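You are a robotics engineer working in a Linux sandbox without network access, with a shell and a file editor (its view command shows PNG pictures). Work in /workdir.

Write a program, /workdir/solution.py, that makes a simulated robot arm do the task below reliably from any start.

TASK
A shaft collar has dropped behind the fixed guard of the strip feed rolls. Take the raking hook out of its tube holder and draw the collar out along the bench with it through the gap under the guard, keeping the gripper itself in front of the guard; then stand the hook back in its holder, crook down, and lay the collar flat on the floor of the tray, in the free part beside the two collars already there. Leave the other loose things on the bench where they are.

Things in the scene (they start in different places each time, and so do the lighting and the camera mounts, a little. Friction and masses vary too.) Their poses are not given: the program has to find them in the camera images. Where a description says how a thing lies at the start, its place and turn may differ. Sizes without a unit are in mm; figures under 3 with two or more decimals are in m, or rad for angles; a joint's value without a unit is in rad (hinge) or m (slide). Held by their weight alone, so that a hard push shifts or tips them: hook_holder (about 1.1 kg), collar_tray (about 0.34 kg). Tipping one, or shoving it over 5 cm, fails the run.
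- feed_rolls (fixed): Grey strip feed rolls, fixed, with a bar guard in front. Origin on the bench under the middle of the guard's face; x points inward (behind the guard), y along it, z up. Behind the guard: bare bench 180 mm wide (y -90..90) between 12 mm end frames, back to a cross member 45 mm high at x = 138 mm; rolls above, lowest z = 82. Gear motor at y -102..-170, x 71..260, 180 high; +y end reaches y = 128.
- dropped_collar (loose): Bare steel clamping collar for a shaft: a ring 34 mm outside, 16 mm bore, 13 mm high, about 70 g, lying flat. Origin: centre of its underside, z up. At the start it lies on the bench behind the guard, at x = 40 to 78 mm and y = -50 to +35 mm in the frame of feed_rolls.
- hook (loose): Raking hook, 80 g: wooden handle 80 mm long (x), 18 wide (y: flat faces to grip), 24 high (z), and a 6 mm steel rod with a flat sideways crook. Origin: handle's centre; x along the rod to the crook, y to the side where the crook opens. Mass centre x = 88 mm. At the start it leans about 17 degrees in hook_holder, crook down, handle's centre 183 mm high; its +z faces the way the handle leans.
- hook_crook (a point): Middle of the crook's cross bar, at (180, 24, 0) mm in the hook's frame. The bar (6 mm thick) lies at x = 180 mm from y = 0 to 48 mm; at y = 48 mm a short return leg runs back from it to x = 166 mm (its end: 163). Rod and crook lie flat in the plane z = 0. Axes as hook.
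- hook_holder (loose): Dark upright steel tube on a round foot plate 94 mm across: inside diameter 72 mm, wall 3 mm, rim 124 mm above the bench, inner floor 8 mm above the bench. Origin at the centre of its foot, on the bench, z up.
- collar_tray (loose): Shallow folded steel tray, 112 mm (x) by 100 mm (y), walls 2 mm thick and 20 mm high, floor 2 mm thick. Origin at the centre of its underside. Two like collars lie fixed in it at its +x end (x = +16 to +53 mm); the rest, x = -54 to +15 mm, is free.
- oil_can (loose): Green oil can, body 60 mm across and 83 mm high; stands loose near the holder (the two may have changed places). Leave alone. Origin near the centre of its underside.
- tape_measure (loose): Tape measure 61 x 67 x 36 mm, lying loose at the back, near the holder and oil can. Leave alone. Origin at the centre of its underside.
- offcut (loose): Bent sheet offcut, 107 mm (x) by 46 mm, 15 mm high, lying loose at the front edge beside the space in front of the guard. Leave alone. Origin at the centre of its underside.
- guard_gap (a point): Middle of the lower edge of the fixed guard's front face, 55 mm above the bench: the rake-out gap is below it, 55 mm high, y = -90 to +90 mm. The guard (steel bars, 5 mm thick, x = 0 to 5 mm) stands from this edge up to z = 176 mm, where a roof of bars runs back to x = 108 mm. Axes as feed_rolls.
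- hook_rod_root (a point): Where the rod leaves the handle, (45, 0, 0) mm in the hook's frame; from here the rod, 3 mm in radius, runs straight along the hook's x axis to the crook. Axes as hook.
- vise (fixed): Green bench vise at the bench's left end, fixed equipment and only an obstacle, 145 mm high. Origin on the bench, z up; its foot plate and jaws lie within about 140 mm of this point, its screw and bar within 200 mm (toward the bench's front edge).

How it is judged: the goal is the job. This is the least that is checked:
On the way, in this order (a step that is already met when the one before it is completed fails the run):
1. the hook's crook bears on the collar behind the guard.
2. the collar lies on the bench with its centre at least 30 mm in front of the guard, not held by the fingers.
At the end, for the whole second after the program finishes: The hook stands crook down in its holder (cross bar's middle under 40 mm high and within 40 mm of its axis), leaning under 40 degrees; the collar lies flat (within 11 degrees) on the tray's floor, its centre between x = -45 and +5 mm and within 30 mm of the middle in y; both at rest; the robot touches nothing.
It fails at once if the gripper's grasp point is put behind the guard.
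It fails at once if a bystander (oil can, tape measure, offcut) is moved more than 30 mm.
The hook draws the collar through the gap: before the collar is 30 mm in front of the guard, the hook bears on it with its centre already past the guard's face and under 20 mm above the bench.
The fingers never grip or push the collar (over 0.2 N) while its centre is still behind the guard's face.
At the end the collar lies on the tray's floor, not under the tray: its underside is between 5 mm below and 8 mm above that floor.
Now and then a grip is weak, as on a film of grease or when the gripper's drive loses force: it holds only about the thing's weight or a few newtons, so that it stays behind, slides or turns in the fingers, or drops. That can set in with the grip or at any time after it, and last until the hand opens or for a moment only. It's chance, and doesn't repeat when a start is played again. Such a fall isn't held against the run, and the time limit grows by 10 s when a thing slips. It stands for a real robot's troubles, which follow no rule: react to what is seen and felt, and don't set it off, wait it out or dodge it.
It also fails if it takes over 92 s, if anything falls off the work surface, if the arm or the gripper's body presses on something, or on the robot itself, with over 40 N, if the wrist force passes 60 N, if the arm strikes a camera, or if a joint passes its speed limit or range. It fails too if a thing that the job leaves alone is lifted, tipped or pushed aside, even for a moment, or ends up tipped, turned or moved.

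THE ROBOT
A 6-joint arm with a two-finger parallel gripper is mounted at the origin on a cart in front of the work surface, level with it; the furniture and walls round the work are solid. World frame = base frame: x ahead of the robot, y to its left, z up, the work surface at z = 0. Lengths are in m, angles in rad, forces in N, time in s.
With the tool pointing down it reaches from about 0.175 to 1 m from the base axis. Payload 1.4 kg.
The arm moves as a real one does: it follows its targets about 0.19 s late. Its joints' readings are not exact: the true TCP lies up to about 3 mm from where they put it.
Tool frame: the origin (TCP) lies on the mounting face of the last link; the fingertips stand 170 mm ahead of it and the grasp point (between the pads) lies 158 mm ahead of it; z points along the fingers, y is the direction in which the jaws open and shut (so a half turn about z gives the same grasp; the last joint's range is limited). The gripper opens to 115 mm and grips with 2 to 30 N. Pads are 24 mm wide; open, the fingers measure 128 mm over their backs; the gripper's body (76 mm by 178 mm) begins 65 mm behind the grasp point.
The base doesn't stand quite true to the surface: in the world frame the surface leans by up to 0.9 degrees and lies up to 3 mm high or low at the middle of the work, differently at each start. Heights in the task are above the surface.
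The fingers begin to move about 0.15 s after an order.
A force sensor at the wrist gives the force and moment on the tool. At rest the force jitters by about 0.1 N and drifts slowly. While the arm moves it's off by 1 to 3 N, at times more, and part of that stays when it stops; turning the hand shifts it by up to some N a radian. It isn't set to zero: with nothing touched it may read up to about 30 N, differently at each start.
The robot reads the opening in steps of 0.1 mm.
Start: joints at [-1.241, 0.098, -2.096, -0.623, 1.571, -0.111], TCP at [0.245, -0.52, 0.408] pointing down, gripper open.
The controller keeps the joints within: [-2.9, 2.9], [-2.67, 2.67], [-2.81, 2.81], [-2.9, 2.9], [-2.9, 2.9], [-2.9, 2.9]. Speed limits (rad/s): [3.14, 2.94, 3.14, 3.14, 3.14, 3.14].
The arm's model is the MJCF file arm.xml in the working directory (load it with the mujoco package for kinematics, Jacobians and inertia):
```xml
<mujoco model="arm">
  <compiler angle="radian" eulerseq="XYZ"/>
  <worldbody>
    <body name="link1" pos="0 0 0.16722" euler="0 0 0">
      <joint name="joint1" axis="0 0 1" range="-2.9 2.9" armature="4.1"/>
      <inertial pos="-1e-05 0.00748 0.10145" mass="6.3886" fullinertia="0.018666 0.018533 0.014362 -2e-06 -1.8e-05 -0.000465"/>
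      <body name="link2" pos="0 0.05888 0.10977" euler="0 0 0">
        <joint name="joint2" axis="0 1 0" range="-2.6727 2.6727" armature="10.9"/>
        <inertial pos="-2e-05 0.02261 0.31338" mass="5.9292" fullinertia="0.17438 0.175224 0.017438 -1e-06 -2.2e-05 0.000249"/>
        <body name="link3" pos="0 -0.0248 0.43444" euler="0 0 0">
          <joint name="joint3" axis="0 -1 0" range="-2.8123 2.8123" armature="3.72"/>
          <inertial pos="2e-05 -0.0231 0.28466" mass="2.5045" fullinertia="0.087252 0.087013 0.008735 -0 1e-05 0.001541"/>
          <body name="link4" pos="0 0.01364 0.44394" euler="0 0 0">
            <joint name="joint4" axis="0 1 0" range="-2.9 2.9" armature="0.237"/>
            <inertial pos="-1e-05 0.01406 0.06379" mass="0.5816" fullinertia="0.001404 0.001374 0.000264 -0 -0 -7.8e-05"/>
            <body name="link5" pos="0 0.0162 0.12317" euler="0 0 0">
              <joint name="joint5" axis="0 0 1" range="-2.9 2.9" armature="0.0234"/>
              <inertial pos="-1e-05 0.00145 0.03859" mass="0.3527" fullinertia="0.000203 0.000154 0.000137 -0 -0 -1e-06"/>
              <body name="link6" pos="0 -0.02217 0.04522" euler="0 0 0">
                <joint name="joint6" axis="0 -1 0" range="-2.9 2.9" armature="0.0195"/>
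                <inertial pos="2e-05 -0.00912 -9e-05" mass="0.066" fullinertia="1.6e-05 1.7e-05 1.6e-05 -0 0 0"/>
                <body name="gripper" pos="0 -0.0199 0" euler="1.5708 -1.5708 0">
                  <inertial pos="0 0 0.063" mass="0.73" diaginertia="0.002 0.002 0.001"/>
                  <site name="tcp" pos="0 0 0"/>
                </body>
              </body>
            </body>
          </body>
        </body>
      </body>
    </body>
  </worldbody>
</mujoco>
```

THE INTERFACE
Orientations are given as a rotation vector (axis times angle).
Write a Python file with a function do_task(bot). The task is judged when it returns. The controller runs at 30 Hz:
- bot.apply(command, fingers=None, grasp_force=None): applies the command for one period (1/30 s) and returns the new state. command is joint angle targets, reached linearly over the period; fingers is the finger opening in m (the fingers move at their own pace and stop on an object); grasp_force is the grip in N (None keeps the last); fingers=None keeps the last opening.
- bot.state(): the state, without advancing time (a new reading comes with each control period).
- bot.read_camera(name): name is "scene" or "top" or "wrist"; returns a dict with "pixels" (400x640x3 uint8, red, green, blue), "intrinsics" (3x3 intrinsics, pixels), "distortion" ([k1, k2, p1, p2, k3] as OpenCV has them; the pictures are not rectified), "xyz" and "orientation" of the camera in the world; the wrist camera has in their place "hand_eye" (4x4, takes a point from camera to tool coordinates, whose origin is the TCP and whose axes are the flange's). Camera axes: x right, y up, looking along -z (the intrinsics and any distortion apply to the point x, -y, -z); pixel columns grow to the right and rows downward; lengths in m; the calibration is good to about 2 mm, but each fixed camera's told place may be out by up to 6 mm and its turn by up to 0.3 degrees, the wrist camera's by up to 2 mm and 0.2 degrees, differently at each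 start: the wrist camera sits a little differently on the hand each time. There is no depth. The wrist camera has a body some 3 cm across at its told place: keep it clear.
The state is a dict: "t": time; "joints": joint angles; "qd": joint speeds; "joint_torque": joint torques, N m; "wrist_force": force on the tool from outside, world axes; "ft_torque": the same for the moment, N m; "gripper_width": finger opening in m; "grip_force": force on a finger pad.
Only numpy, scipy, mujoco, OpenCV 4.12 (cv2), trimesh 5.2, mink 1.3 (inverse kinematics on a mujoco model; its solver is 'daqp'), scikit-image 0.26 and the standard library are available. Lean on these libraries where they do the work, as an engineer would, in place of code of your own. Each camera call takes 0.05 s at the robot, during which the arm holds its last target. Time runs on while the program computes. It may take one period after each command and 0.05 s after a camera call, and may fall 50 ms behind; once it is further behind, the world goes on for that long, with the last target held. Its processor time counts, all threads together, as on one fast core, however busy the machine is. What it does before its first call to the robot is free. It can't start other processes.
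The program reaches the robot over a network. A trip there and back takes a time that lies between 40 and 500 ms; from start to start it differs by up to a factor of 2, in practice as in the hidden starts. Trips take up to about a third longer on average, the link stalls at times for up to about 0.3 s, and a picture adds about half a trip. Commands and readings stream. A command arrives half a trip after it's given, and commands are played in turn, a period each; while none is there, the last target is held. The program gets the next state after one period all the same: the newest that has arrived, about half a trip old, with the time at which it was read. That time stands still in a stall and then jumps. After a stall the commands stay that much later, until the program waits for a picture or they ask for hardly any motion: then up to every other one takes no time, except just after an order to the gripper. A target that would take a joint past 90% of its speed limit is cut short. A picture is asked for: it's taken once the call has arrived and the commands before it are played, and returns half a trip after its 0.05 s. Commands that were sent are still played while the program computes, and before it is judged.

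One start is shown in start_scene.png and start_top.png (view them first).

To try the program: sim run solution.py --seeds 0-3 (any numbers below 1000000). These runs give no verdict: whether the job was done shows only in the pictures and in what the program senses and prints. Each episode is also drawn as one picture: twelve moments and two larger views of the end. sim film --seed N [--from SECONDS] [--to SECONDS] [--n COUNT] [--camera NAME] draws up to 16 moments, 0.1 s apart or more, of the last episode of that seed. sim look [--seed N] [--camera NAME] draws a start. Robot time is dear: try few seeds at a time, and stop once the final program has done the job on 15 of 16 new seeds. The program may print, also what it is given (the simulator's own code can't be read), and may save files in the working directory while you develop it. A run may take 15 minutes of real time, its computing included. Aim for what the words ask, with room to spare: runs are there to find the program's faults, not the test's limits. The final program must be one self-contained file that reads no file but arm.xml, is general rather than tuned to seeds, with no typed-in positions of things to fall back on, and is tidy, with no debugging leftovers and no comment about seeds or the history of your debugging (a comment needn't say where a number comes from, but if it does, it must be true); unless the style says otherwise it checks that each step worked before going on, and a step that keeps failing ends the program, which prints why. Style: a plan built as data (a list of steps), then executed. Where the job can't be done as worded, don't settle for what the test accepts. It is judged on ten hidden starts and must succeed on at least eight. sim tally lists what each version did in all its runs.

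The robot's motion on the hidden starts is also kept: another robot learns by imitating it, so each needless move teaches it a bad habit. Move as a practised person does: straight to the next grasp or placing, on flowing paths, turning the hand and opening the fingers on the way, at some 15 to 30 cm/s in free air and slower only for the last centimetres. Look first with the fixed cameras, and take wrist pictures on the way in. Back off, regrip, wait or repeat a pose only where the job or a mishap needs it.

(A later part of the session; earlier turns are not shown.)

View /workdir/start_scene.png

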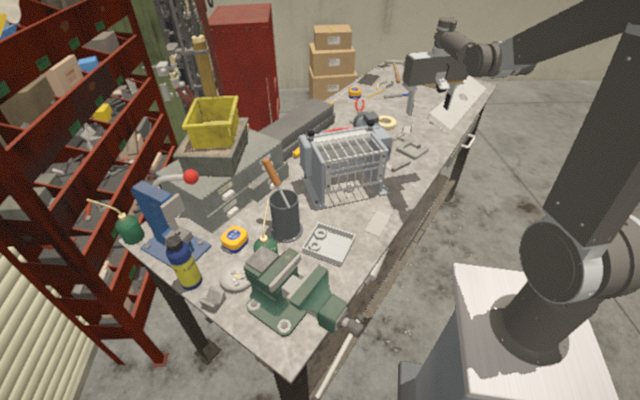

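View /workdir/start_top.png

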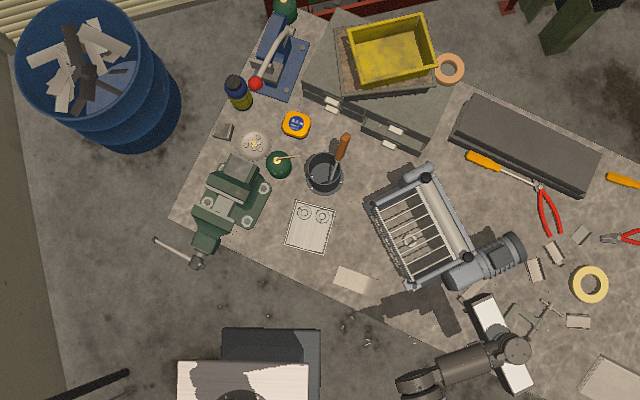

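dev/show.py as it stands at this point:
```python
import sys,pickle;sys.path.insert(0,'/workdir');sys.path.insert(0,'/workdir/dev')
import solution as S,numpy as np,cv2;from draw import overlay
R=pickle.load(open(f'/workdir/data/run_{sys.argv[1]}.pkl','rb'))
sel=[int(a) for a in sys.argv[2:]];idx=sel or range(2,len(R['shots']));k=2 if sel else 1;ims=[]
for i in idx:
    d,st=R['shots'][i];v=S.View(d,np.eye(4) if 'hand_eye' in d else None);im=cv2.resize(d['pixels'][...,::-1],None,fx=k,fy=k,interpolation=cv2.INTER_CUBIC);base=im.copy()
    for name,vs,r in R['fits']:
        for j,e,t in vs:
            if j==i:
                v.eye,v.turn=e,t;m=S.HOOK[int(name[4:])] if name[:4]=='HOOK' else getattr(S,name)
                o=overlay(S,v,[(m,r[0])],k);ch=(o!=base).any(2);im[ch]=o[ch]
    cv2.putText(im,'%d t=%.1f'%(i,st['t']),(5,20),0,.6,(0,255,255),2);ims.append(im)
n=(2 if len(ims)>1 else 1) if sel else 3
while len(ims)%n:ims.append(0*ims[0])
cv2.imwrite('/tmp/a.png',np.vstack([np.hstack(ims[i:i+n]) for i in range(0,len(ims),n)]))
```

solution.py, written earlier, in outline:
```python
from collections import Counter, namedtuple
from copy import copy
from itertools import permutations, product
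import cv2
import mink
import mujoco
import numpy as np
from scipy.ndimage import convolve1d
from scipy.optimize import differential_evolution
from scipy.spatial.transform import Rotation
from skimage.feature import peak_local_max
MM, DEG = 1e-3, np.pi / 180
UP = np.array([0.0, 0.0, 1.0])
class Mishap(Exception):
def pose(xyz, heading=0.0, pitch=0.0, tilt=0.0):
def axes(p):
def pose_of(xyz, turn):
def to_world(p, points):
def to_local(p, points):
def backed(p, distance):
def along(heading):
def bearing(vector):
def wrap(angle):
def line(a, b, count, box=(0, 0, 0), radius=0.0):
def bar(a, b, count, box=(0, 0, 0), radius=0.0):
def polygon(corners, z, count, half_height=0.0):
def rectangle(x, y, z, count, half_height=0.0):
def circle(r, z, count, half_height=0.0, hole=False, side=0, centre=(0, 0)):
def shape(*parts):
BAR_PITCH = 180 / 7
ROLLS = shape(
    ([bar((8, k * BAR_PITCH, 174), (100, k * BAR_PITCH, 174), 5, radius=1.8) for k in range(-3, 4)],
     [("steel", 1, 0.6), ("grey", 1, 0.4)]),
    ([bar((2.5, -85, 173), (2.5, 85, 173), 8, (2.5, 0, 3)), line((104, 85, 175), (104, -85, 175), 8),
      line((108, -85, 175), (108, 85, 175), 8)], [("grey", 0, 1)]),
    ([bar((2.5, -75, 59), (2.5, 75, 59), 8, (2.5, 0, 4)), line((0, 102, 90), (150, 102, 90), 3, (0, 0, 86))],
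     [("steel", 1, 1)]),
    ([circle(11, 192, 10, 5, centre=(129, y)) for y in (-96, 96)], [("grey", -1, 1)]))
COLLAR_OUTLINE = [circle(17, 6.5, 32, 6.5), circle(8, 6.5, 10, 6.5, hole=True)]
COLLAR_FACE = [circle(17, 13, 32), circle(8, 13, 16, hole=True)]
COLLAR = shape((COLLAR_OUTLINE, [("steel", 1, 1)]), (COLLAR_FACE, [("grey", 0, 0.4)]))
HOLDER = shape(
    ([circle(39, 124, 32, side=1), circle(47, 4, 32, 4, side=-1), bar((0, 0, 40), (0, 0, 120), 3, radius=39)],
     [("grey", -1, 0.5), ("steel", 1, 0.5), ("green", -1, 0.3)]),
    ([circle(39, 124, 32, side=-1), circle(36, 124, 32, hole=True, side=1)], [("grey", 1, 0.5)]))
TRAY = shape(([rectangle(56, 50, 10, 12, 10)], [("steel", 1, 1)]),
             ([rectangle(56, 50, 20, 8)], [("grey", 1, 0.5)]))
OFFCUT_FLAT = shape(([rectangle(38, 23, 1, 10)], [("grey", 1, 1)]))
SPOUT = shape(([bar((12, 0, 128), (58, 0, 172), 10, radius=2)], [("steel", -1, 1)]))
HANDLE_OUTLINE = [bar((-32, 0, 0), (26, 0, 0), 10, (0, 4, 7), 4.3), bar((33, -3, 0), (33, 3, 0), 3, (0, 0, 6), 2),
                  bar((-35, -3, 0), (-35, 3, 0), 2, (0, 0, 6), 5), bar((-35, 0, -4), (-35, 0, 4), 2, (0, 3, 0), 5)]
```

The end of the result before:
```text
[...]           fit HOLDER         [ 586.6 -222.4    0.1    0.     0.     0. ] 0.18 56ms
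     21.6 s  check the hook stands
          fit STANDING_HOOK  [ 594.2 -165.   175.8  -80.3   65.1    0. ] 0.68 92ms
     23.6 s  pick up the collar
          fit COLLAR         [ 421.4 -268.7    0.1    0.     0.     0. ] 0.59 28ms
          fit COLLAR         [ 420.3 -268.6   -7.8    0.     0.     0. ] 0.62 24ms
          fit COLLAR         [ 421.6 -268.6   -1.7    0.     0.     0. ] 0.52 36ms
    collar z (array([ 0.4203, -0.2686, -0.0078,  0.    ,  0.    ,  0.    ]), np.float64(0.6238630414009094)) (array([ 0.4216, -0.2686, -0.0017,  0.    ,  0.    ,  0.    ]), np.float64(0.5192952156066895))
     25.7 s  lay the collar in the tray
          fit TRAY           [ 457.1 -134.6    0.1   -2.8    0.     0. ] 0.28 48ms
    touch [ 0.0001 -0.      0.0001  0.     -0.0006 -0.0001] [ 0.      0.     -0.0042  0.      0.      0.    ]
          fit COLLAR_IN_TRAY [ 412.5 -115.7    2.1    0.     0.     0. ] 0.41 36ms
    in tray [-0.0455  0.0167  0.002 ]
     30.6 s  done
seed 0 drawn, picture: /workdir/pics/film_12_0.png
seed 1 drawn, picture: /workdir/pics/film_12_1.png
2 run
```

```bash
cd /workdir; python dev/show.py 3861_1947; cp /tmp/a.png /tmp/b.png; python dev/show.py 4033_1923
```

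View /tmp/b.png

View /tmp/a.png

View /workdir/pics/film_12_1.png

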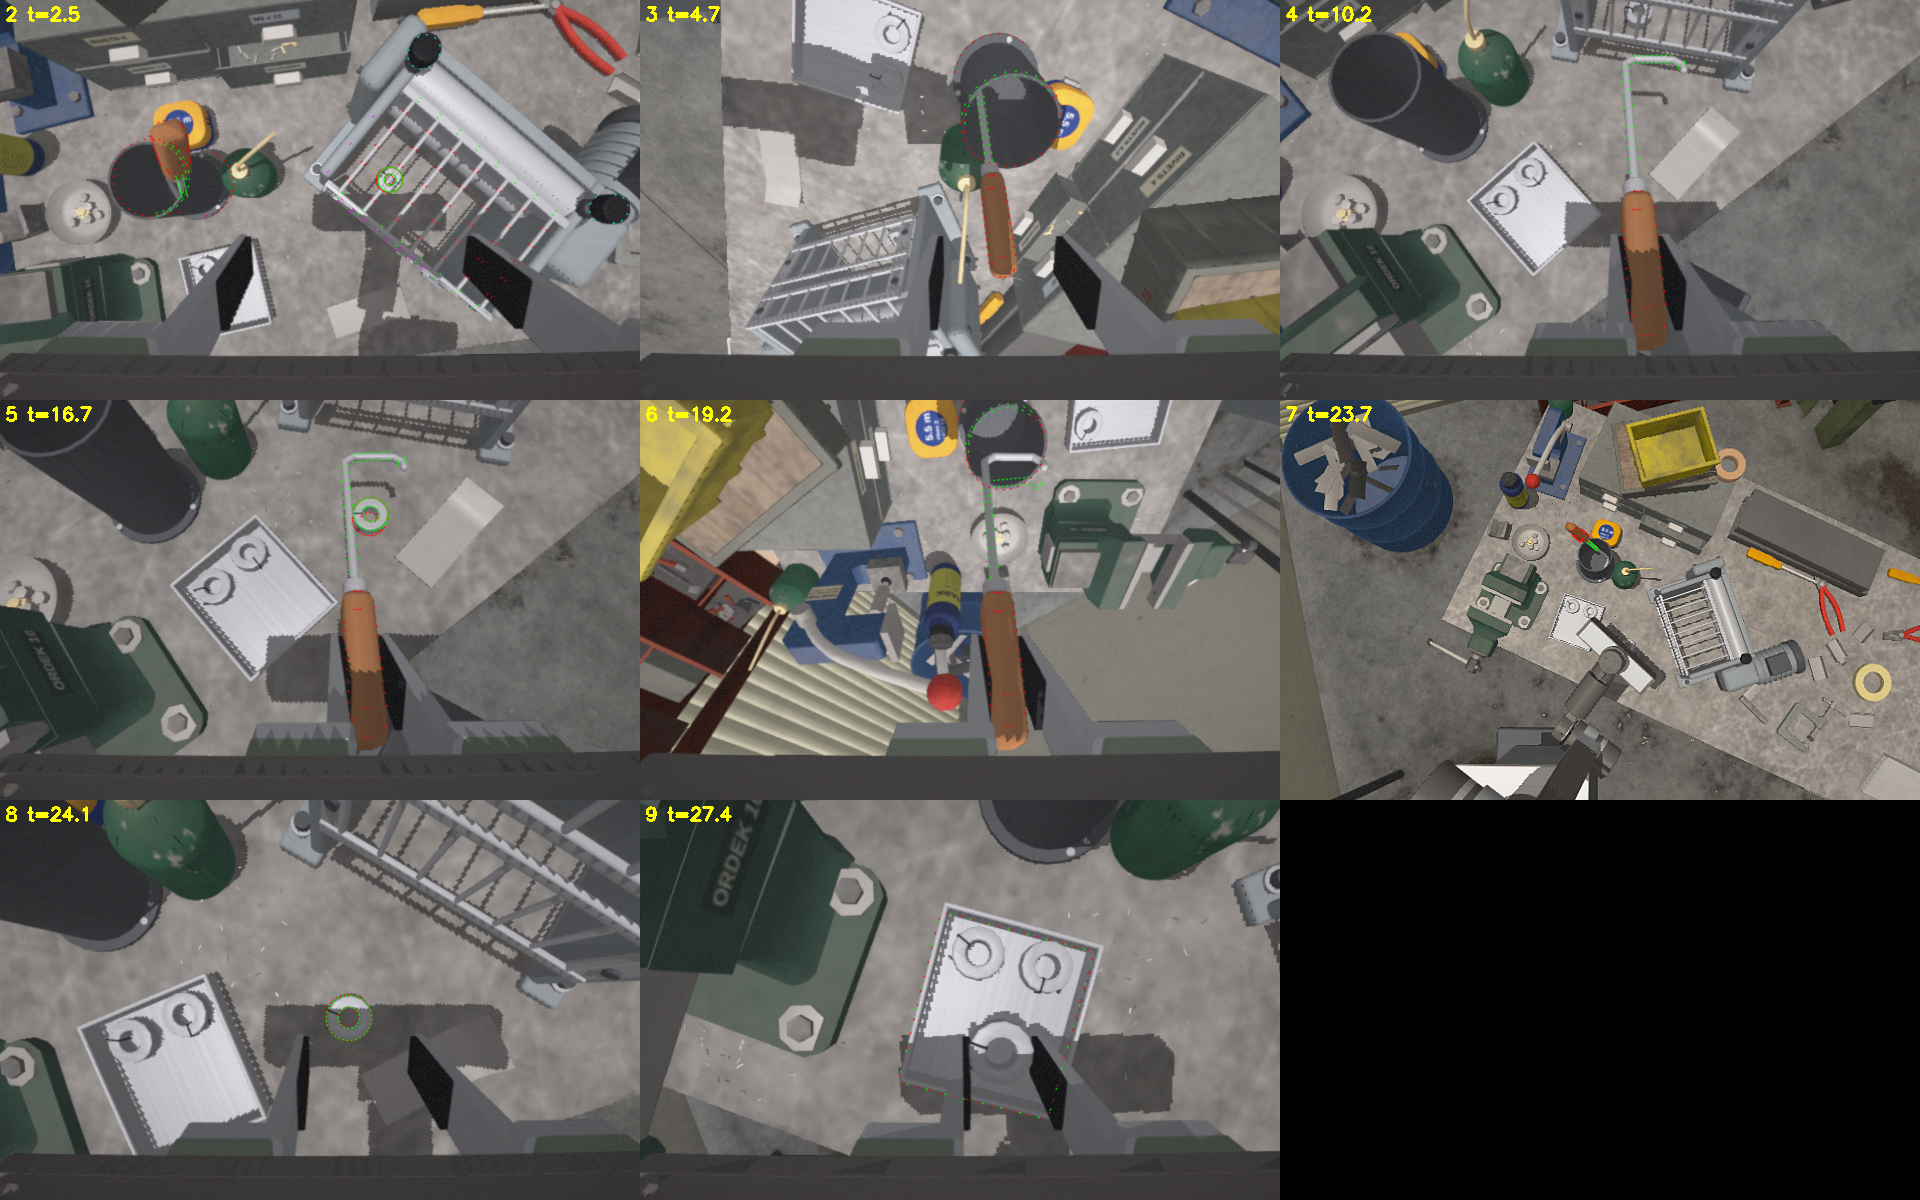

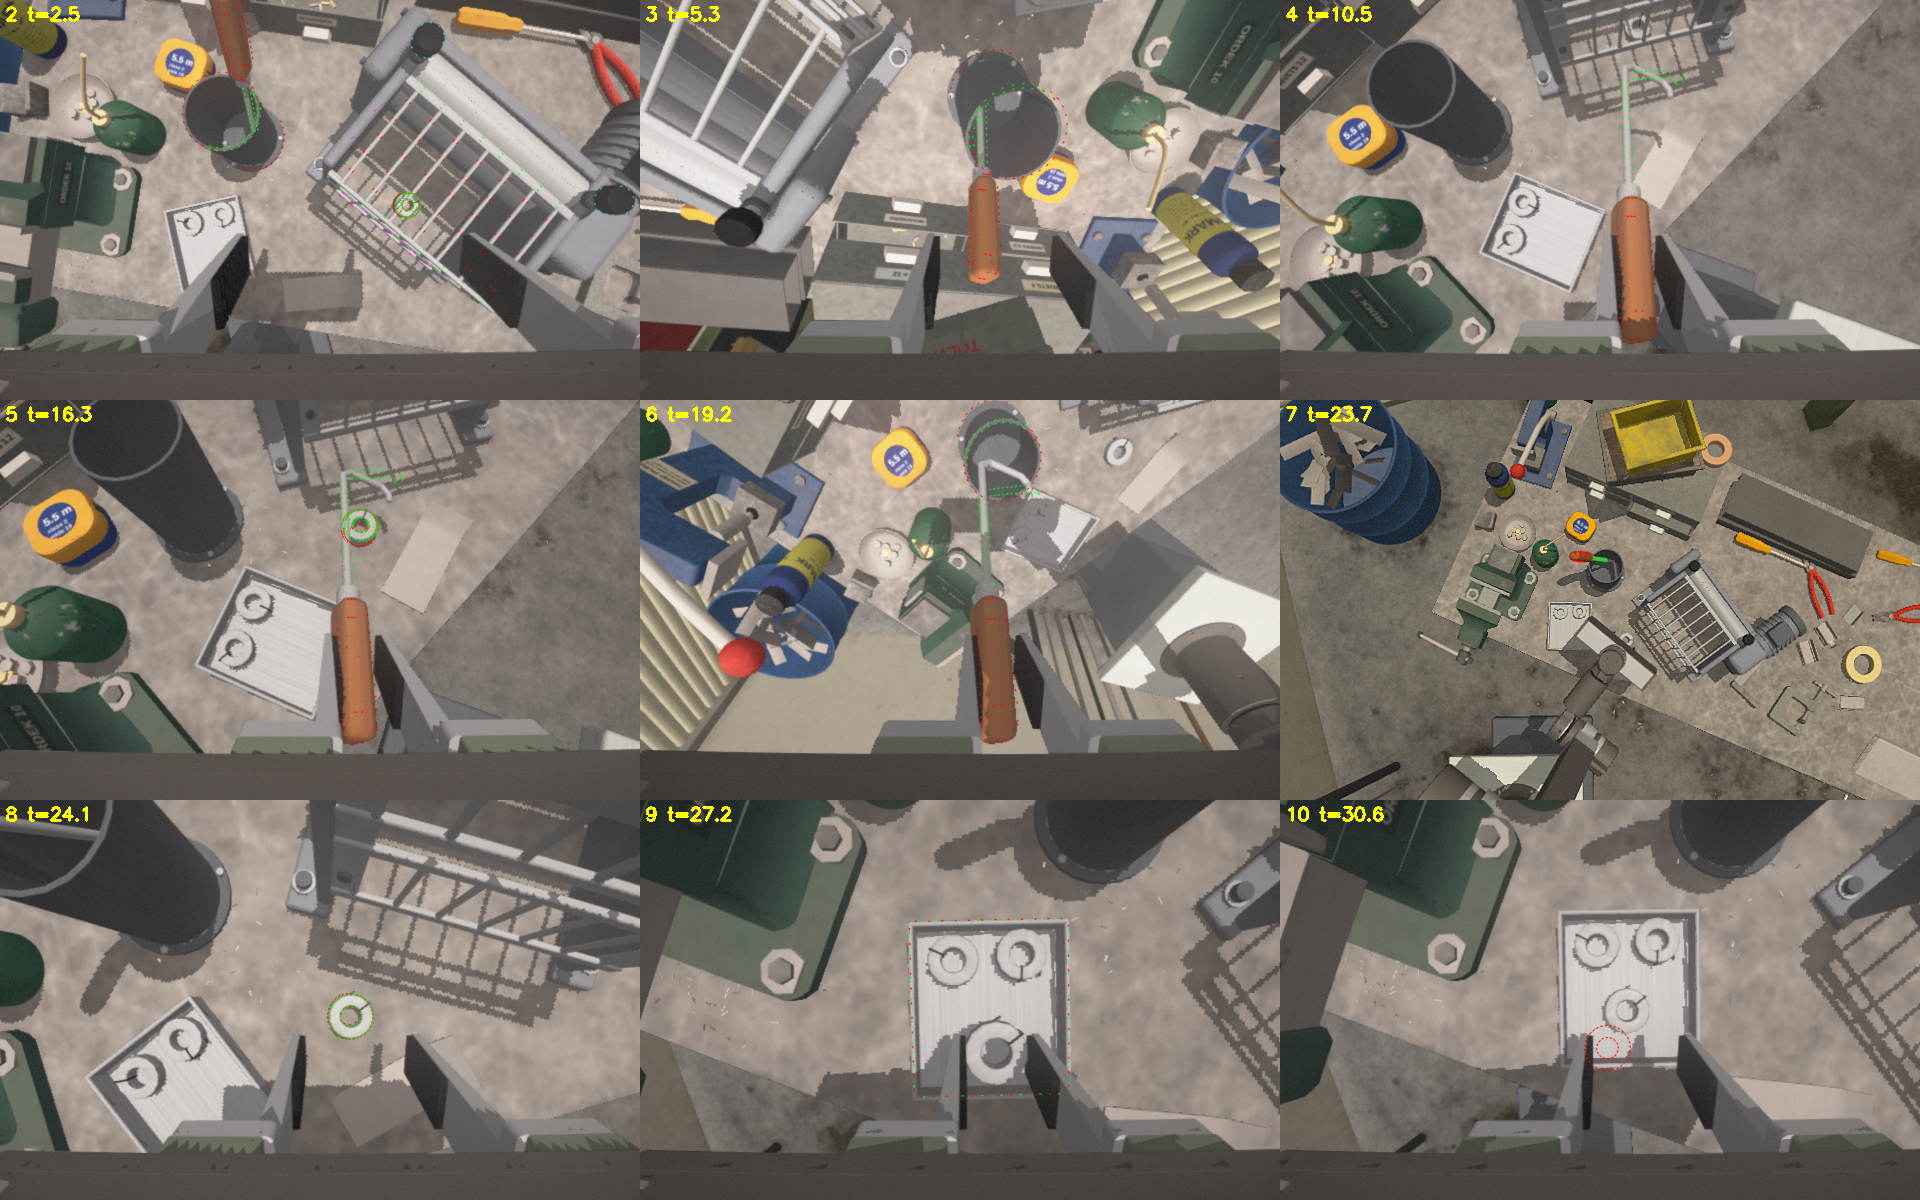

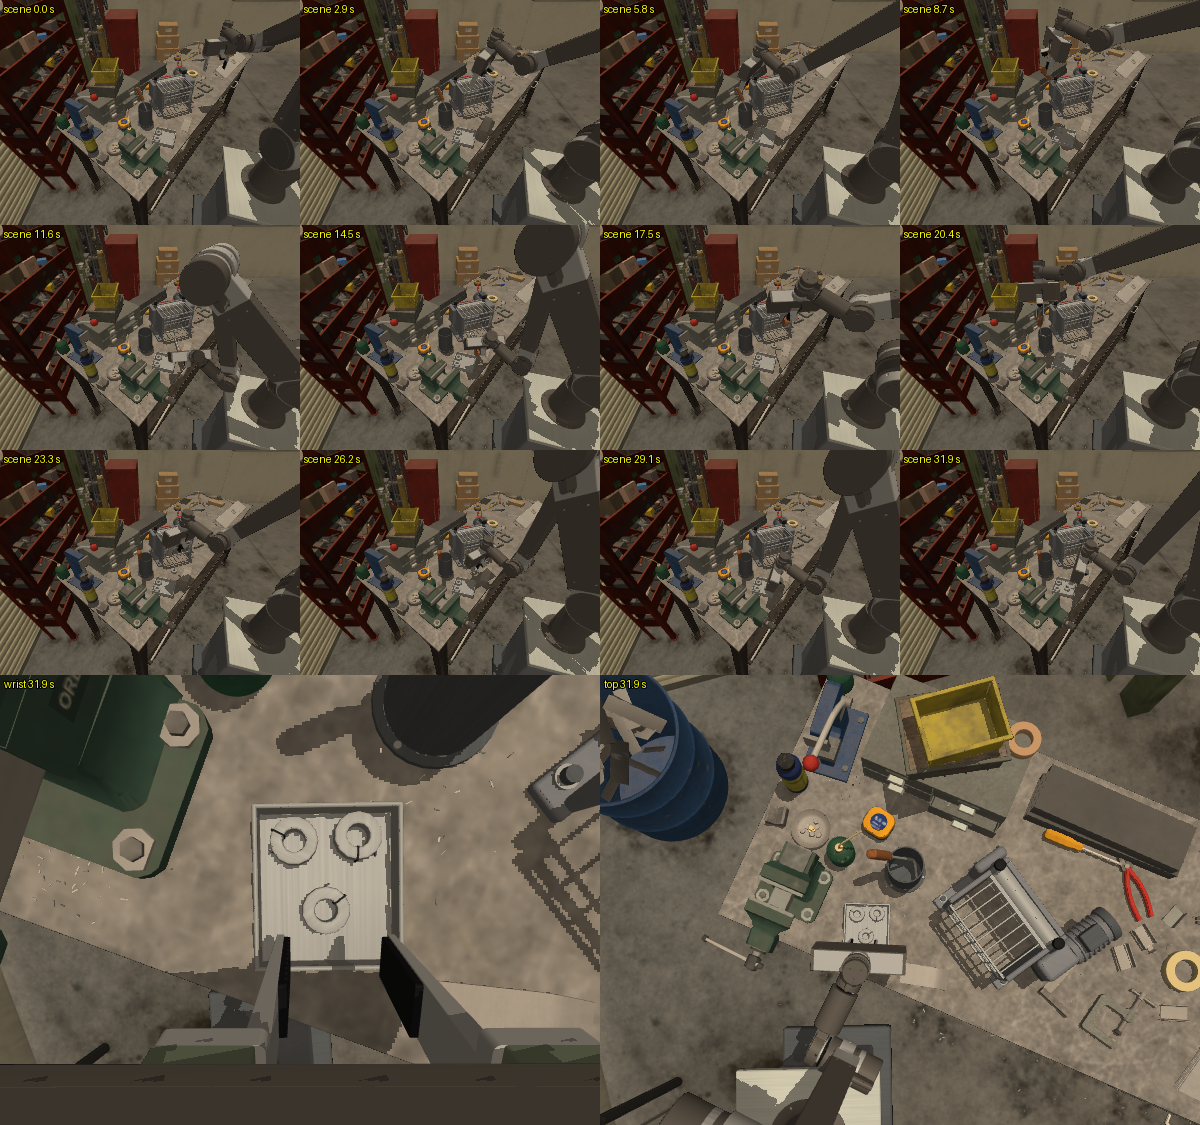

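```bash
cd /workdir; cat > dev/log.py <<'E'
import sys,pickle;sys.path.insert(0,'/workdir');sys.path.insert(0,'/workdir/dev')
import solution as S,numpy as np,lib
np.set_printoptions(precision=2,suppress=True,linewidth=190)
R=pickle.load(open(f'/workdir/data/run_{sys.argv[1]}.pkl','rb'))
def hand(q):
    T=lib.fk(q)@np.linalg.inv(S.TOOL_IN_HAND);return S.pose_of(T[:3,3],T[:3,:3])
k=[1e3,1e3,1e3,57.3,57.3,57.3]
qd=np.array([s['qd'] for q,s in R['log']]);i=np.unravel_index(abs(qd).argmax(),qd.shape);print('max qd',abs(qd).max(0),R['log'][i[0]][1]['t'])
for a in sys.argv[2:]:
    t0,t1,n=map(float,a.split(','));print()
    for q,s in [l for l in R['log'] if t0<l[1]['t']<t1][::int(n)]:
        h=hand(s['joints']);A=S.axes(h);print('%.2f'%s['t'],np.round(hand(q)*k,1),'dz %.1f'%(1e3*(h-hand(q))[2]),s['wrist_force']@A,s['ft_torque']@A,'w %.1f f %.1f'%(s['gripper_width']*1e3,s['grip_force']))
E
python dev/log.py 4033_1923 5.8,10.4,4; python dev/log.py 3861_1947 5.6,8,4 12.4,16.4,2 28,30.6,2;  python dev/show.py 4033_1923 3 4
```

```text
max qd [0.47 2.46 1.16 2.71 0.89 1.93] 11.2417

5.83 [ 605.  -264.6  205.8  169.1  111.6   -7. ] dz 27.0 [3.08 8.52 9.23] [-0.18 -0.18  0.1 ] w 50.3 f 0.0
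5.97 [ 609.4 -264.7  192.7  169.3  112.    -7.3] dz 25.2 [ 3.41  9.39 11.06] [-0.18 -0.2   0.11] w 50.1 f 0.0
6.10 [ 612.7 -264.3  184.7  169.3  112.    -7.3] dz 15.6 [3.04 8.7  9.92] [-0.18 -0.21  0.13] w 49.9 f 0.0
6.23 [ 613.8 -264.2  182.4  169.3  112.    -7.3] dz 5.8 [ 3.57  8.33 10.39] [-0.18 -0.22  0.12] w 49.9 f 0.0
6.37 [ 613.8 -264.2  182.3  169.3  112.    -7.3] dz 1.6 [ 3.73  9.12 10.33] [-0.17 -0.21  0.12] w 49.9 f 0.0
6.50 [ 613.8 -264.2  182.3  169.3  112.    -7.3] dz 1.1 [3.41 9.08 9.87] [-0.17 -0.2   0.13] w 49.9 f 0.0
6.63 [ 613.8 -264.2  182.3  169.3  112.    -7.3] dz 1.2 [3.34 8.85 9.88] [-0.18 -0.21  0.13] w 49.9 f 0.0
6.77 [ 613.8 -264.2  182.3  169.3  112.    -7.3] dz 0.8 [3.12 9.05 9.81] [-0.19 -0.22  0.11] w 39.0 f 0.0
6.90 [ 613.8 -264.2  182.3  169.3  112.    -7.3] dz 0.4 [2.74 6.98 9.98] [-0.15 -0.21 -0.21] w 21.2 f 22.6
7.03 [ 613.8 -264.2  182.4  169.3  112.1   -7.3] dz 0.2 [2.67 7.64 9.68] [-0.16 -0.21 -0.13] w 21.1 f 22.5
7.17 [ 614.4 -263.2  185.1  169.6  112.4   -6.8] dz -2.5 [2.54 7.87 9.93] [-0.15 -0.23 -0.11] w 21.1 f 22.5
7.30 [ 616.1 -260.1  193.4  170.5  113.3   -5.1] dz -10.6 [ 4.04  8.37 10.98] [-0.13 -0.41 -0.15] w 21.1 f 22.4
7.43 [ 618.4 -256.   204.4  171.7  114.5   -2.8] dz -17.3 [ 4.16  8.87 10.24] [-0.19 -0.28  0.14] w 21.1 f 22.3
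7.57 [ 620.9 -252.2  217.7  173.2  115.5   -0.9] dz -20.4 [ 4.41  9.26 11.6 ] [-0.19 -0.27  0.12] w 21.1 f 22.3
7.70 [ 623.9 -249.6  238.5  175.2  116.    -0.1] dz -29.4 [ 4.11  8.81 11.38] [-0.18 -0.3   0.08] w 21.1 f 22.3
7.83 [ 627.2 -247.8  264.4  177.7  116.    -0. ] dz -40.4 [ 3.13  6.91 12.45] [-0.18 -0.32  0.05] w 21.1 f 22.3
7.97 [ 630.5 -246.1  290.8 -179.8  116.    -0. ] dz -44.0 [ 4.42  6.76 11.31] [-0.18 -0.31  0.05] w 21.1 f 22.3
8.10 [ 632.7 -244.1  316.6 -177.   115.8   -0. ] dz -42.8 [ 3.13  7.15 12.93] [-0.16 -0.31  0.05] w 21.1 f 22.3
8.23 [ 623.1 -239.4  334.5 -171.1  113.9   -0. ] dz -34.2 [ 4.67  6.87 13.1 ] [-0.18 -0.3   0.05] w 21.1 f 22.3
8.37 [ 596.6 -230.5  339.  -160.1  109.5   -0. ] dz -16.9 [ 2.92  7.06 12.25] [-0.17 -0.24  0.05] w 21.1 f 22.3
8.50 [ 564.9 -220.3  339.1 -147.4  104.2   -0. ] dz -4.9 [ 4.7   7.31 12.58] [-0.16 -0.23  0.07] w 21.1 f 22.3
8.63 [ 533.2 -209.9  339.1 -134.7   98.9   -0. ] dz 0.3 [ 4.31  5.53 13.04] [-0.16 -0.2   0.05] w 21.1 f 22.3
8.77 [ 501.4 -199.6  339.1 -122.    93.6   -0. ] dz 2.6 [ 4.68  6.11 13.13] [-0.13 -0.15  0.04] w 21.1 f 22.3
8.90 [ 469.6 -189.3  339.1 -109.3   88.4   -0. ] dz 2.8 [ 7.1   3.83 14.98] [-0.11 -0.07  0.03] w 21.1 f 22.3
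9.03 [ 437.9 -179.   339.1  -96.6   83.1   -0. ] dz 2.7 [ 6.64  3.09 13.7 ] [-0.09  0.02  0.02] w 21.1 f 22.3
9.17 [ 406.3 -168.8  338.9  -84.    77.8    0. ] dz 2.6 [ 6.46  0.92 11.92] [-0.07  0.11  0.01] w 21.1 f 22.3
9.30 [ 381.2 -160.7  331.   -74.    73.6   -0. ] dz 10.4 [6.23 0.71 9.76] [-0.05  0.2   0.01] w 21.1 f 22.3
9.43 [ 371.9 -157.6  304.6  -70.2   72.1   -0. ] dz 34.2 [ 5.41 -2.27  8.67] [-0.03  0.27 -0.02] w 21.1 f 22.3
9.57 [ 371.3 -157.4  268.   -70.    72.    -0. ] dz 56.8 [ 4.84 -2.7   7.48] [-0.    0.34 -0.05] w 21.1 f 22.3
9.70 [ 371.3 -157.4  232.3  -70.    72.    -0. ] dz 63.7 [ 5.89 -2.37  8.71] [ 0.01  0.35 -0.01] w 21.1 f 22.3
9.83 [ 371.3 -157.4  210.   -70.    72.    -0. ] dz 49.7 [ 6.57 -2.21  8.53] [0.01 0.34 0.02] w 21.1 f 22.3
9.97 [ 371.3 -157.4  205.2  -70.    72.    -0. ] dz 21.6 [ 8.53 -3.17  6.92] [0.01 0.37 0.02] w 21.1 f 22.3
10.09 [ 371.3 -157.4  205.1  -70.    72.    -0. ] dz 4.8 [ 7.75 -1.89  7.73] [-0.01  0.35  0.01] w 21.1 f 22.3
10.23 [ 371.3 -157.4  205.1  -70.    72.    -0. ] dz 2.1 [ 6.49 -2.61  8.11] [0.01 0.34 0.01] w 21.1 f 22.3
10.37 [ 371.3 -157.4  205.1  -70.    72.    -0. ] dz 2.9 [ 6.91 -2.76  7.77] [0.01 0.32 0.02] w 21.1 f 22.3
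max qd [0.5  2.32 1.03 2.66 0.86 1.74] 10.9917

5.62 [ 624.2 -220.1  180.4   92.4  106.     3. ] dz 14.4 [17.84  0.16  0.9 ] [-0.   -0.14 -0.2 ] w 49.9 f 0.0
5.74 [ 624.2 -220.6  178.6   92.4  106.     3. ] dz 7.0 [17.7  -0.64 -0.13] [ 0.02 -0.15 -0.2 ] w 49.9 f 0.0
5.88 [ 624.2 -220.6  178.5   92.4  106.     3. ] dz 1.8 [17.98 -0.24  0.01] [-0.01 -0.14 -0.2 ] w 49.9 f 0.0
6.02 [ 624.2 -220.6  178.5   92.4  106.     3. ] dz 1.0 [18.03 -0.13  0.65] [-0.02 -0.14 -0.19] w 49.9 f 0.0
6.15 [ 624.2 -220.6  178.5   92.4  106.     3. ] dz 1.0 [18.21 -0.31  0.46] [-0.01 -0.15 -0.19] w 49.8 f 0.0
6.28 [ 624.2 -220.6  178.5   92.4  106.     3. ] dz 0.7 [18.06 -0.01  0.48] [ 0.01 -0.15 -0.19] w 35.3 f 0.0
6.42 [ 624.2 -220.6  178.5   92.4  106.     3. ] dz 0.3 [17.79 -0.37  0.99] [-0.   -0.14 -0.16] w 18.2 f 24.9
6.55 [ 624.1 -220.6  178.6   92.4  106.     3. ] dz 0.1 [17.2  -0.31  0.7 ] [-0.01 -0.11 -0.12] w 18.2 f 24.9
6.68 [ 623.2 -219.7  181.3   92.1  106.7    2.8] dz -2.5 [17.32 -0.78  0.96] [ 0.01 -0.18 -0.16] w 18.2 f 24.9
6.81 [ 620.3 -216.7  189.3   91.2  108.9    2.1] dz -10.5 [18.07 -1.98  1.74] [ 0.03 -0.46 -0.46] w 18.1 f 24.9
6.95 [ 616.6 -212.9  199.9   90.1  111.8    1.3] dz -17.0 [18.33 -0.57  1.53] [ 0.01 -0.28 -0.35] w 18.1 f 24.9
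7.08 [ 612.9 -209.5  212.1   88.8  114.4    0.5] dz -19.6 [18.2  -0.06  2.07] [ 0.01 -0.26 -0.18] w 18.1 f 24.9
7.22 [ 610.1 -208.2  231.1   86.9  115.8    0.1] dz -27.4 [18.07  0.96  3.78] [ 0.01 -0.34 -0.14] w 18.1 f 24.9
7.34 [ 608.  -208.8  256.5   84.5  116.    -0. ] dz -40.0 [17.96 -0.54  3.5 ] [ 0.02 -0.37 -0.13] w 18.1 f 24.9
7.47 [ 606.  -209.8  283.1   81.9  116.    -0. ] dz -46.4 [17.32  1.7   5.07] [ 0.03 -0.42 -0.11] w 18.1 f 24.9
7.62 [ 603.6 -210.5  308.8   79.1  115.9    0. ] dz -43.9 [17.94  1.51  4.64] [ 0.02 -0.4  -0.1 ] w 18.1 f 24.9
7.74 [ 595.2 -209.   325.1   72.8  114.4    0. ] dz -35.1 [16.69  2.03  4.93] [ 0.03 -0.39 -0.09] w 18.1 f 24.9
7.88 [ 578.  -203.8  327.1   61.4  110.9    0. ] dz -13.6 [15.36  1.52  4.8 ] [ 0.04 -0.39 -0.09] w 18.1 f 24.9

12.43 [ 453.1 -259.    50.1  -61.1   52.9    0. ] dz 0.8 [ 15.96  10.51 -20.03] [-0.21  1.2   0.21] w 18.1 f 25.0
12.49 [ 453.1 -259.    50.1  -61.1   52.9    0. ] dz 0.6 [ 15.95  10.84 -20.12] [-0.2   1.18  0.22] w 18.1 f 25.0
12.57 [ 453.1 -259.    50.1  -61.1   52.9    0. ] dz -0.1 [ 16.21  11.04 -20.43] [-0.2   1.2   0.22] w 18.1 f 25.0
12.62 [ 453.1 -259.    50.1  -61.1   52.9    0. ] dz -0.5 [ 16.36  10.8  -19.84] [-0.22  1.2   0.23] w 18.1 f 25.0
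12.69 [ 453.1 -259.    50.1  -61.1   52.9    0. ] dz -0.7 [ 16.46  10.62 -19.85] [-0.22  1.18  0.22] w 18.1 f 25.0
12.77 [ 453.2 -259.    50.1  -61.1   52.9    0. ] dz -0.8 [ 16.44  10.71 -19.71] [-0.22  1.21  0.22] w 18.1 f 25.0
12.82 [ 453.2 -259.2   50.1  -61.1   53.2    0. ] dz -0.7 [ 16.42  10.85 -19.91] [-0.21  1.2   0.23] w 18.1 f 25.0
12.90 [ 453.5 -259.6   50.   -61.1   53.9    0. ] dz -0.5 [ 16.23  10.89 -19.89] [-0.22  1.2   0.23] w 18.1 f 25.0
12.96 [ 453.8 -260.3   49.9  -61.1   55.1    0. ] dz -0.4 [ 16.2   10.86 -19.51] [-0.22  1.19  0.23] w 18.1 f 25.0
13.03 [ 454.3 -261.    49.8  -61.1   56.4    0. ] dz -0.7 [ 16.9   10.63 -19.36] [-0.22  1.19  0.22] w 18.1 f 25.0
13.09 [ 454.6 -261.6   49.7  -61.1   57.4    0. ] dz -1.0 [ 16.65  11.1  -19.79] [-0.19  1.18  0.21] w 18.1 f 25.0
13.17 [ 454.8 -262.    49.6  -61.1   57.9    0. ] dz -0.9 [ 16.51  10.66 -19.25] [-0.2   1.17  0.22] w 18.1 f 25.0
13.22 [ 454.8 -262.1   49.6  -61.1   58.1    0. ] dz -0.3 [ 17.16  10.36 -18.92] [-0.2   1.15  0.22] w 18.1 f 25.0
13.30 [ 454.8 -262.1   49.6  -61.1   58.1    0. ] dz 1.0 [ 17.96  10.99 -18.66] [-0.21  1.11  0.21] w 18.1 f 25.0
13.37 [ 454.8 -262.1   49.6  -61.1   58.1    0. ] dz 1.8 [ 17.29  10.78 -18.7 ] [-0.21  1.1   0.22] w 18.1 f 25.0
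13.43 [ 454.8 -262.1   49.6  -61.1   58.1    0. ] dz 1.9 [ 16.95  10.87 -18.42] [-0.2   1.1   0.22] w 18.1 f 25.0
13.50 [ 454.8 -262.1   49.6  -61.1   58.1    0. ] dz 1.2 [ 16.99  10.49 -18.42] [-0.2   0.96  0.15] w 18.1 f 24.9
13.56 [ 454.8 -262.1   49.6  -61.1   58.1    0. ] dz 0.6 [ 16.66  10.37 -17.93] [-0.19  0.85  0.14] w 18.1 f 24.8
13.63 [ 454.8 -262.    49.6  -61.1   58.1    0. ] dz 0.2 [ 16.48  10.42 -17.79] [-0.19  0.76  0.1 ] w 18.1 f 24.8
13.70 [ 454.5 -261.6   49.7  -61.1   58.2    0. ] dz -0.1 [ 16.61  10.59 -17.52] [-0.19  0.74  0.1 ] w 18.1 f 24.8
13.76 [ 453.7 -260.4   49.9  -61.1   58.2    0. ] dz -0.5 [ 16.48  10.52 -17.45] [-0.21  0.68  0.11] w 18.1 f 24.8
13.82 [ 452.2 -258.3   50.4  -61.1   58.4    0. ] dz -1.0 [ 16.54  10.62 -17.42] [-0.23  0.7   0.17] w 18.0 f 24.8
13.89 [ 450.3 -255.5   50.9  -61.1   58.6    0. ] dz -1.6 [ 16.83  10.94 -17.46] [-0.25  0.69  0.22] w 18.0 f 24.8
13.96 [ 448.  -252.2   51.6  -61.1   58.8    0. ] dz -2.0 [ 15.96   9.89 -17.1 ] [-0.23  0.68  0.2 ] w 18.0 f 24.8
14.03 [ 445.7 -248.4   52.4  -61.1   59.     0. ] dz -2.3 [ 16.34  10.48 -17.4 ] [-0.24  0.69  0.18] w 18.0 f 24.8
14.10 [ 443.3 -243.7   53.3  -61.1   59.3    0. ] dz -2.7 [ 15.75  10.59 -17.11] [-0.22  0.69  0.18] w 18.0 f 24.8
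14.17 [ 440.7 -238.    54.5  -61.1   59.7    0. ] dz -3.2 [ 16.11  10.86 -17.32] [-0.23  0.7   0.17] w 18.0 f 24.8
14.23 [ 438.1 -231.7   55.8  -61.1   60.1    0. ] dz -3.7 [ 17.22  10.46 -17.09] [-0.22  0.67  0.16] w 18.0 f 24.8
14.30 [ 435.5 -225.    57.1  -61.1   60.6    0. ] dz -4.1 [ 16.79  11.01 -16.98] [-0.23  0.65  0.16] w 18.0 f 24.8
14.37 [ 432.9 -218.3   58.5  -61.1   61.     0. ] dz -4.4 [ 17.06  10.31 -16.78] [-0.22  0.62  0.17] w 18.0 f 24.8
14.43 [ 430.2 -211.6   59.9  -61.1   61.5    0. ] dz -4.6 [ 17.55  10.37 -17.02] [-0.23  0.62  0.15] w 18.0 f 24.8
14.50 [ 427.6 -204.9   61.2  -61.1   61.9    0. ] dz -4.4 [ 16.62  11.29 -16.69] [-0.22  0.63  0.17] w 18.0 f 24.8
14.56 [ 425.  -198.2   62.6  -61.1   62.4    0. ] dz -4.5 [ 17.45  10.93 -16.15] [-0.21  0.64  0.16] w 18.0 f 24.8
14.63 [ 422.3 -191.5   63.9  -61.1   62.8    0. ] dz -4.3 [ 18.01  10.43 -16.1 ] [-0.22  0.65  0.16] w 18.0 f 24.8
14.70 [ 419.7 -184.8   65.3  -61.1   63.3    0. ] dz -4.3 [ 17.91  10.77 -16.39] [-0.22  0.63  0.17] w 18.0 f 24.8
14.77 [ 417.  -178.1   66.7  -61.1   63.7    0. ] dz -4.3 [ 16.51  10.89 -15.84] [-0.2   0.62  0.15] w 18.0 f 24.8
14.83 [ 414.4 -171.4   68.   -61.1   64.2    0. ] dz -4.3 [ 17.88   9.89 -16.82] [-0.21  0.58  0.15] w 18.0 f 24.8
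14.90 [ 411.8 -164.7   69.4  -61.1   64.6    0. ] dz -4.4 [ 18.16   9.64 -15.93] [-0.22  0.57  0.14] w 18.0 f 24.8
14.97 [ 409.1 -158.    70.8  -61.1   65.1    0. ] dz -4.4 [ 17.05  10.19 -15.58] [-0.21  0.56  0.14] w 18.0 f 24.8
15.03 [ 406.5 -151.3   72.1  -61.1   65.5    0. ] dz -4.4 [ 17.9   10.22 -15.25] [-0.2   0.54  0.14] w 18.0 f 24.8
15.10 [ 403.8 -144.6   73.5  -61.1   66.     0. ] dz -4.4 [ 16.66  10.89 -15.86] [-0.2   0.53  0.13] w 18.0 f 24.8
15.16 [ 401.2 -137.9   74.9  -61.1   66.4    0. ] dz -4.5 [ 17.55  10.23 -16.19] [-0.21  0.51  0.13] w 18.0 f 24.8
15.22 [ 398.6 -131.2   76.2  -61.1   66.8    0. ] dz -4.5 [ 17.61  11.06 -15.33] [-0.2   0.48  0.14] w 18.0 f 24.8
15.29 [ 396.  -124.7   77.5  -61.1   67.3    0. ] dz -4.5 [ 17.97  10.73 -15.71] [-0.2   0.47  0.12] w 18.0 f 24.8
15.37 [ 393.8 -119.    78.7  -61.1   67.7    0. ] dz -4.1 [ 18.35  10.67 -14.19] [-0.2   0.46  0.13] w 18.0 f 24.8
15.43 [ 392.2 -115.    79.5  -61.1   67.9    0. ] dz -3.6 [ 18.13  10.9  -14.43] [-0.21  0.45  0.13] w 18.0 f 24.8
15.49 [ 391.3 -112.8   80.   -61.1   68.1    0. ] dz -2.8 [ 17.47  10.2  -14.5 ] [-0.21  0.46  0.13] w 18.0 f 24.8
15.57 [ 391.  -112.    80.1  -61.1   68.1    0. ] dz -1.5 [ 18.2  10.8 -14.2] [-0.2   0.52  0.15] w 18.0 f 24.8
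15.63 [ 391.  -111.9   80.1  -61.1   68.1    0. ] dz -0.6 [ 18.27  10.9  -14.41] [-0.2   0.57  0.14] w 18.0 f 24.8
15.69 [ 391.  -112.    80.2  -61.1   68.1    0. ] dz -0.1 [ 18.75  10.67 -14.59] [-0.18  0.59  0.15] w 18.0 f 24.8
15.77 [ 391.3 -112.4   80.9  -61.1   68.1    0. ] dz -0.6 [ 18.1   10.79 -14.31] [-0.2   0.56  0.16] w 18.0 f 24.8
15.82 [ 391.8 -113.4   83.3  -61.1   68.1    0. ] dz -3.1 [ 18.2   10.81 -14.5 ] [-0.19  0.48  0.16] w 18.0 f 24.8
15.89 [ 392.7 -114.9   89.1  -61.1   67.9    0. ] dz -9.1 [ 18.06  10.95 -14.3 ] [-0.23  0.48  0.22] w 18.0 f 24.8
15.97 [ 393.6 -116.6   99.1  -61.1   67.4    0. ] dz -18.6 [ 18.51  11.1  -14.76] [-0.21  0.5   0.22] w 18.0 f 24.8
16.02 [ 394.3 -117.8  111.1  -61.1   66.8    0. ] dz -29.2 [ 19.72  10.76 -14.6 ] [-0.18  0.84  0.22] w 18.0 f 24.9
16.09 [ 394.6 -118.5  121.4  -61.1   66.2    0. ] dz -35.4 [ 19.7   11.42 -15.39] [-0.19  0.94  0.2 ] w 18.0 f 24.9
16.17 [ 394.8 -118.8  127.7  -61.1   65.8    0. ] dz -32.6 [ 19.71  10.24 -15.15] [-0.18  0.9   0.2 ] w 18.0 f 24.9
16.23 [ 394.9 -118.9  130.   -61.1   65.7    0. ] dz -24.3 [ 20.32  10.71 -15.58] [-0.18  0.9   0.19] w 18.0 f 24.9
16.30 [ 394.9 -118.9  130.4  -61.1   65.7    0. ] dz -14.0 [ 19.3   10.53 -14.8 ] [-0.18  0.9   0.19] w 18.0 f 24.9
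16.37 [ 394.9 -118.9  130.4  -61.1   65.7    0. ] dz -5.8 [ 18.89  10.17 -14.62] [-0.17  0.9   0.2 ] w 18.0 f 24.9

28.01 [ 467.2 -120.4   24.7   -3.7   78.    -0. ] dz 12.3 [21.48  8.67 -6.95] [-0.1   0.44  0.12] w 34.0 f 15.0
28.07 [ 467.1 -120.3   23.9   -3.7   78.     0. ] dz 7.7 [20.47  8.63 -7.03] [-0.08  0.45  0.11] w 34.0 f 15.0
28.14 [ 467.1 -120.3   23.7   -3.7   78.     0. ] dz 3.5 [22.3   9.23 -7.02] [-0.09  0.46  0.13] w 34.0 f 15.0
28.21 [ 467.1 -120.3   23.7   -3.7   78.     0. ] dz 0.9 [21.42  9.23 -7.69] [-0.08  0.45  0.12] w 34.0 f 15.0
28.27 [ 467.1 -120.3   23.7   -3.7   78.     0. ] dz -0.0 [21.48  8.65 -7.68] [-0.08  0.44  0.12] w 34.0 f 15.0
28.34 [ 467.1 -120.3   23.7   -3.7   78.     0. ] dz 0.1 [21.04  9.01 -7.57] [-0.07  0.45  0.13] w 34.0 f 15.0
28.41 [ 467.1 -120.3   23.7   -3.7   78.     0. ] dz 0.5 [20.91  8.51 -7.42] [-0.08  0.46  0.13] w 34.0 f 15.0
28.42 [ 467.1 -120.3   23.7   -3.7   78.     0. ] dz 0.5 [20.63  8.79 -7.75] [-0.08  0.45  0.11] w 34.0 f 15.0
28.42 [ 467.1 -120.3   23.7   -3.7   78.     0. ] dz 0.5 [20.63  8.79 -7.75] [-0.08  0.45  0.11] w 34.0 f 15.0
28.42 [ 467.1 -120.3   23.5   -3.7   78.     0. ] dz 0.7 [20.63  8.79 -7.75] [-0.08  0.45  0.11] w 34.0 f 15.0
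28.42 [ 467.1 -120.3   23.    -3.7   78.     0. ] dz 1.2 [20.63  8.79 -7.75] [-0.08  0.45  0.11] w 34.0 f 15.0
28.74 [ 467.1 -120.3   22.2   -3.7   78.    -0. ] dz 2.0 [21.09  8.64 -7.62] [-0.1   0.45  0.12] w 34.0 f 15.0
28.80 [ 467.1 -120.3   21.    -3.7   78.    -0. ] dz 3.0 [21.18  8.65 -7.25] [-0.09  0.44  0.12] w 34.0 f 15.0
28.88 [ 467.1 -120.3   19.7   -3.7   78.    -0. ] dz 4.2 [21.31  8.64 -7.62] [-0.1   0.46  0.13] w 34.0 f 15.0
28.94 [ 467.1 -120.3   18.4   -3.7   78.    -0. ] dz 5.4 [21.05  8.89 -7.25] [-0.09  0.44  0.12] w 34.0 f 15.0
29.00 [ 467.1 -120.3   17.1   -3.7   78.    -0. ] dz 6.6 [21.03  8.74 -6.97] [-0.08  0.46  0.12] w 34.0 f 15.0
29.07 [ 467.1 -120.3   15.7   -3.7   78.    -0. ] dz 7.5 [20.91  8.46 -7.28] [-0.09  0.46  0.12] w 34.0 f 15.0
29.13 [ 467.1 -120.3   14.4   -3.7   78.    -0. ] dz 8.0 [20.98  8.63 -7.18] [-0.08  0.45  0.11] w 34.0 f 15.0
29.21 [ 467.1 -120.3   13.1   -3.7   78.    -0. ] dz 8.1 [21.22  8.25 -7.29] [-0.08  0.44  0.11] w 34.0 f 15.0
29.27 [ 467.1 -120.3   12.    -3.7   78.    -0. ] dz 8.0 [20.98  8.49 -7.37] [-0.09  0.45  0.12] w 34.0 f 15.0
29.33 [ 467.1 -120.3   11.3   -3.7   78.     0. ] dz 7.4 [20.66  8.7  -7.21] [-0.1   0.45  0.13] w 34.0 f 15.0
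29.41 [ 467.1 -120.3   11.    -3.7   78.     0. ] dz 7.2 [ 9.53  8.95 -7.68] [-0.08  0.43  0.35] w 34.0 f 15.3
29.48 [ 467.1 -120.3   11.    -3.7   78.     0. ] dz 7.0 [ 1.51 10.17 -8.21] [-0.1   0.59  0.53] w 34.0 f 16.0
29.53 [ 467.1 -120.3   11.    -3.7   78.     0. ] dz 6.9 [-3.21 10.96 -8.13] [-0.09  0.46  0.62] w 34.0 f 16.6
29.61 [ 467.1 -120.3   11.    -3.7   78.     0. ] dz 6.8 [-9.85 11.14 -7.64] [-0.05  0.39  0.74] w 34.0 f 17.5
29.68 [ 467.1 -120.3   11.    -3.7   78.     0. ] dz 6.7 [-14.92  10.77  -7.38] [-0.05  0.39  0.8 ] w 34.0 f 19.0
29.74 [ 467.1 -120.3   11.    -3.7   78.     0. ] dz 6.6 [-17.93  11.23  -6.66] [-0.05  0.36  0.83] w 34.0 f 20.3
29.80 [ 467.1 -120.3   11.    -3.7   78.     0. ] dz 6.3 [-10.07   1.57  -4.46] [-0.1   0.03 -0.71] w 36.6 f 15.1
29.88 [ 467.1 -120.3   11.1   -3.7   78.    -0. ] dz 6.4 [-7.45  2.28 -2.65] [-0.01 -0.22 -0.51] w 43.6 f 14.3
29.94 [ 467.1 -120.3   11.4   -3.7   78.    -0. ] dz 6.0 [-8.21  1.99 -2.48] [-0.01 -0.29 -0.52] w 45.3 f 14.7
30.01 [ 466.8 -120.3   12.8   -3.7   78.    -0. ] dz 4.6 [-7.66  1.81 -1.87] [ 0.01 -0.4  -0.51] w 45.8 f 14.3
30.07 [ 466.3 -120.2   15.8   -3.7   78.    -0. ] dz 1.7 [-7.42  1.86 -1.72] [-0.01 -0.43 -0.51] w 45.9 f 14.2
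30.14 [ 465.6 -120.2   20.3   -3.7   78.    -0. ] dz -2.9 [-7.32  1.84 -1.81] [ 0.   -0.42 -0.51] w 45.9 f 14.2
30.15 [ 464.6 -120.1   26.4   -3.7   78.    -0. ] dz -8.9 [-7.43  1.61 -1.91] [ 0.01 -0.42 -0.51] w 45.9 f 14.2
30.15 [ 463.1 -120.    34.5   -3.7   78.    -0. ] dz -17.1 [-7.43  1.61 -1.91] [ 0.01 -0.42 -0.51] w 45.9 f 14.2
30.33 [ 460.9 -119.9   45.6   -3.7   78.    -0. ] dz -28.1 [-3.23  2.21 -1.28] [ 0.02 -0.59 -0.5 ] w 45.9 f 12.2
30.40 [ 458.2 -119.7   58.8   -3.7   78.    -0. ] dz -41.2 [ 5.75  5.98 -0.18] [ 0.07 -0.77 -0.02] w 46.0 f 8.0
30.48 [ 455.5 -119.5   71.3   -3.7   78.    -0. ] dz -53.3 [17.25  7.68 -5.38] [-0.03 -0.    0.03] w 46.0 f 2.0
30.54 [ 458.2 -119.7   58.8   -3.7   78.    -0. ] dz -39.3 [20.64  8.44 -7.13] [-0.08  0.43  0.12] w 46.0 f 0.0
```

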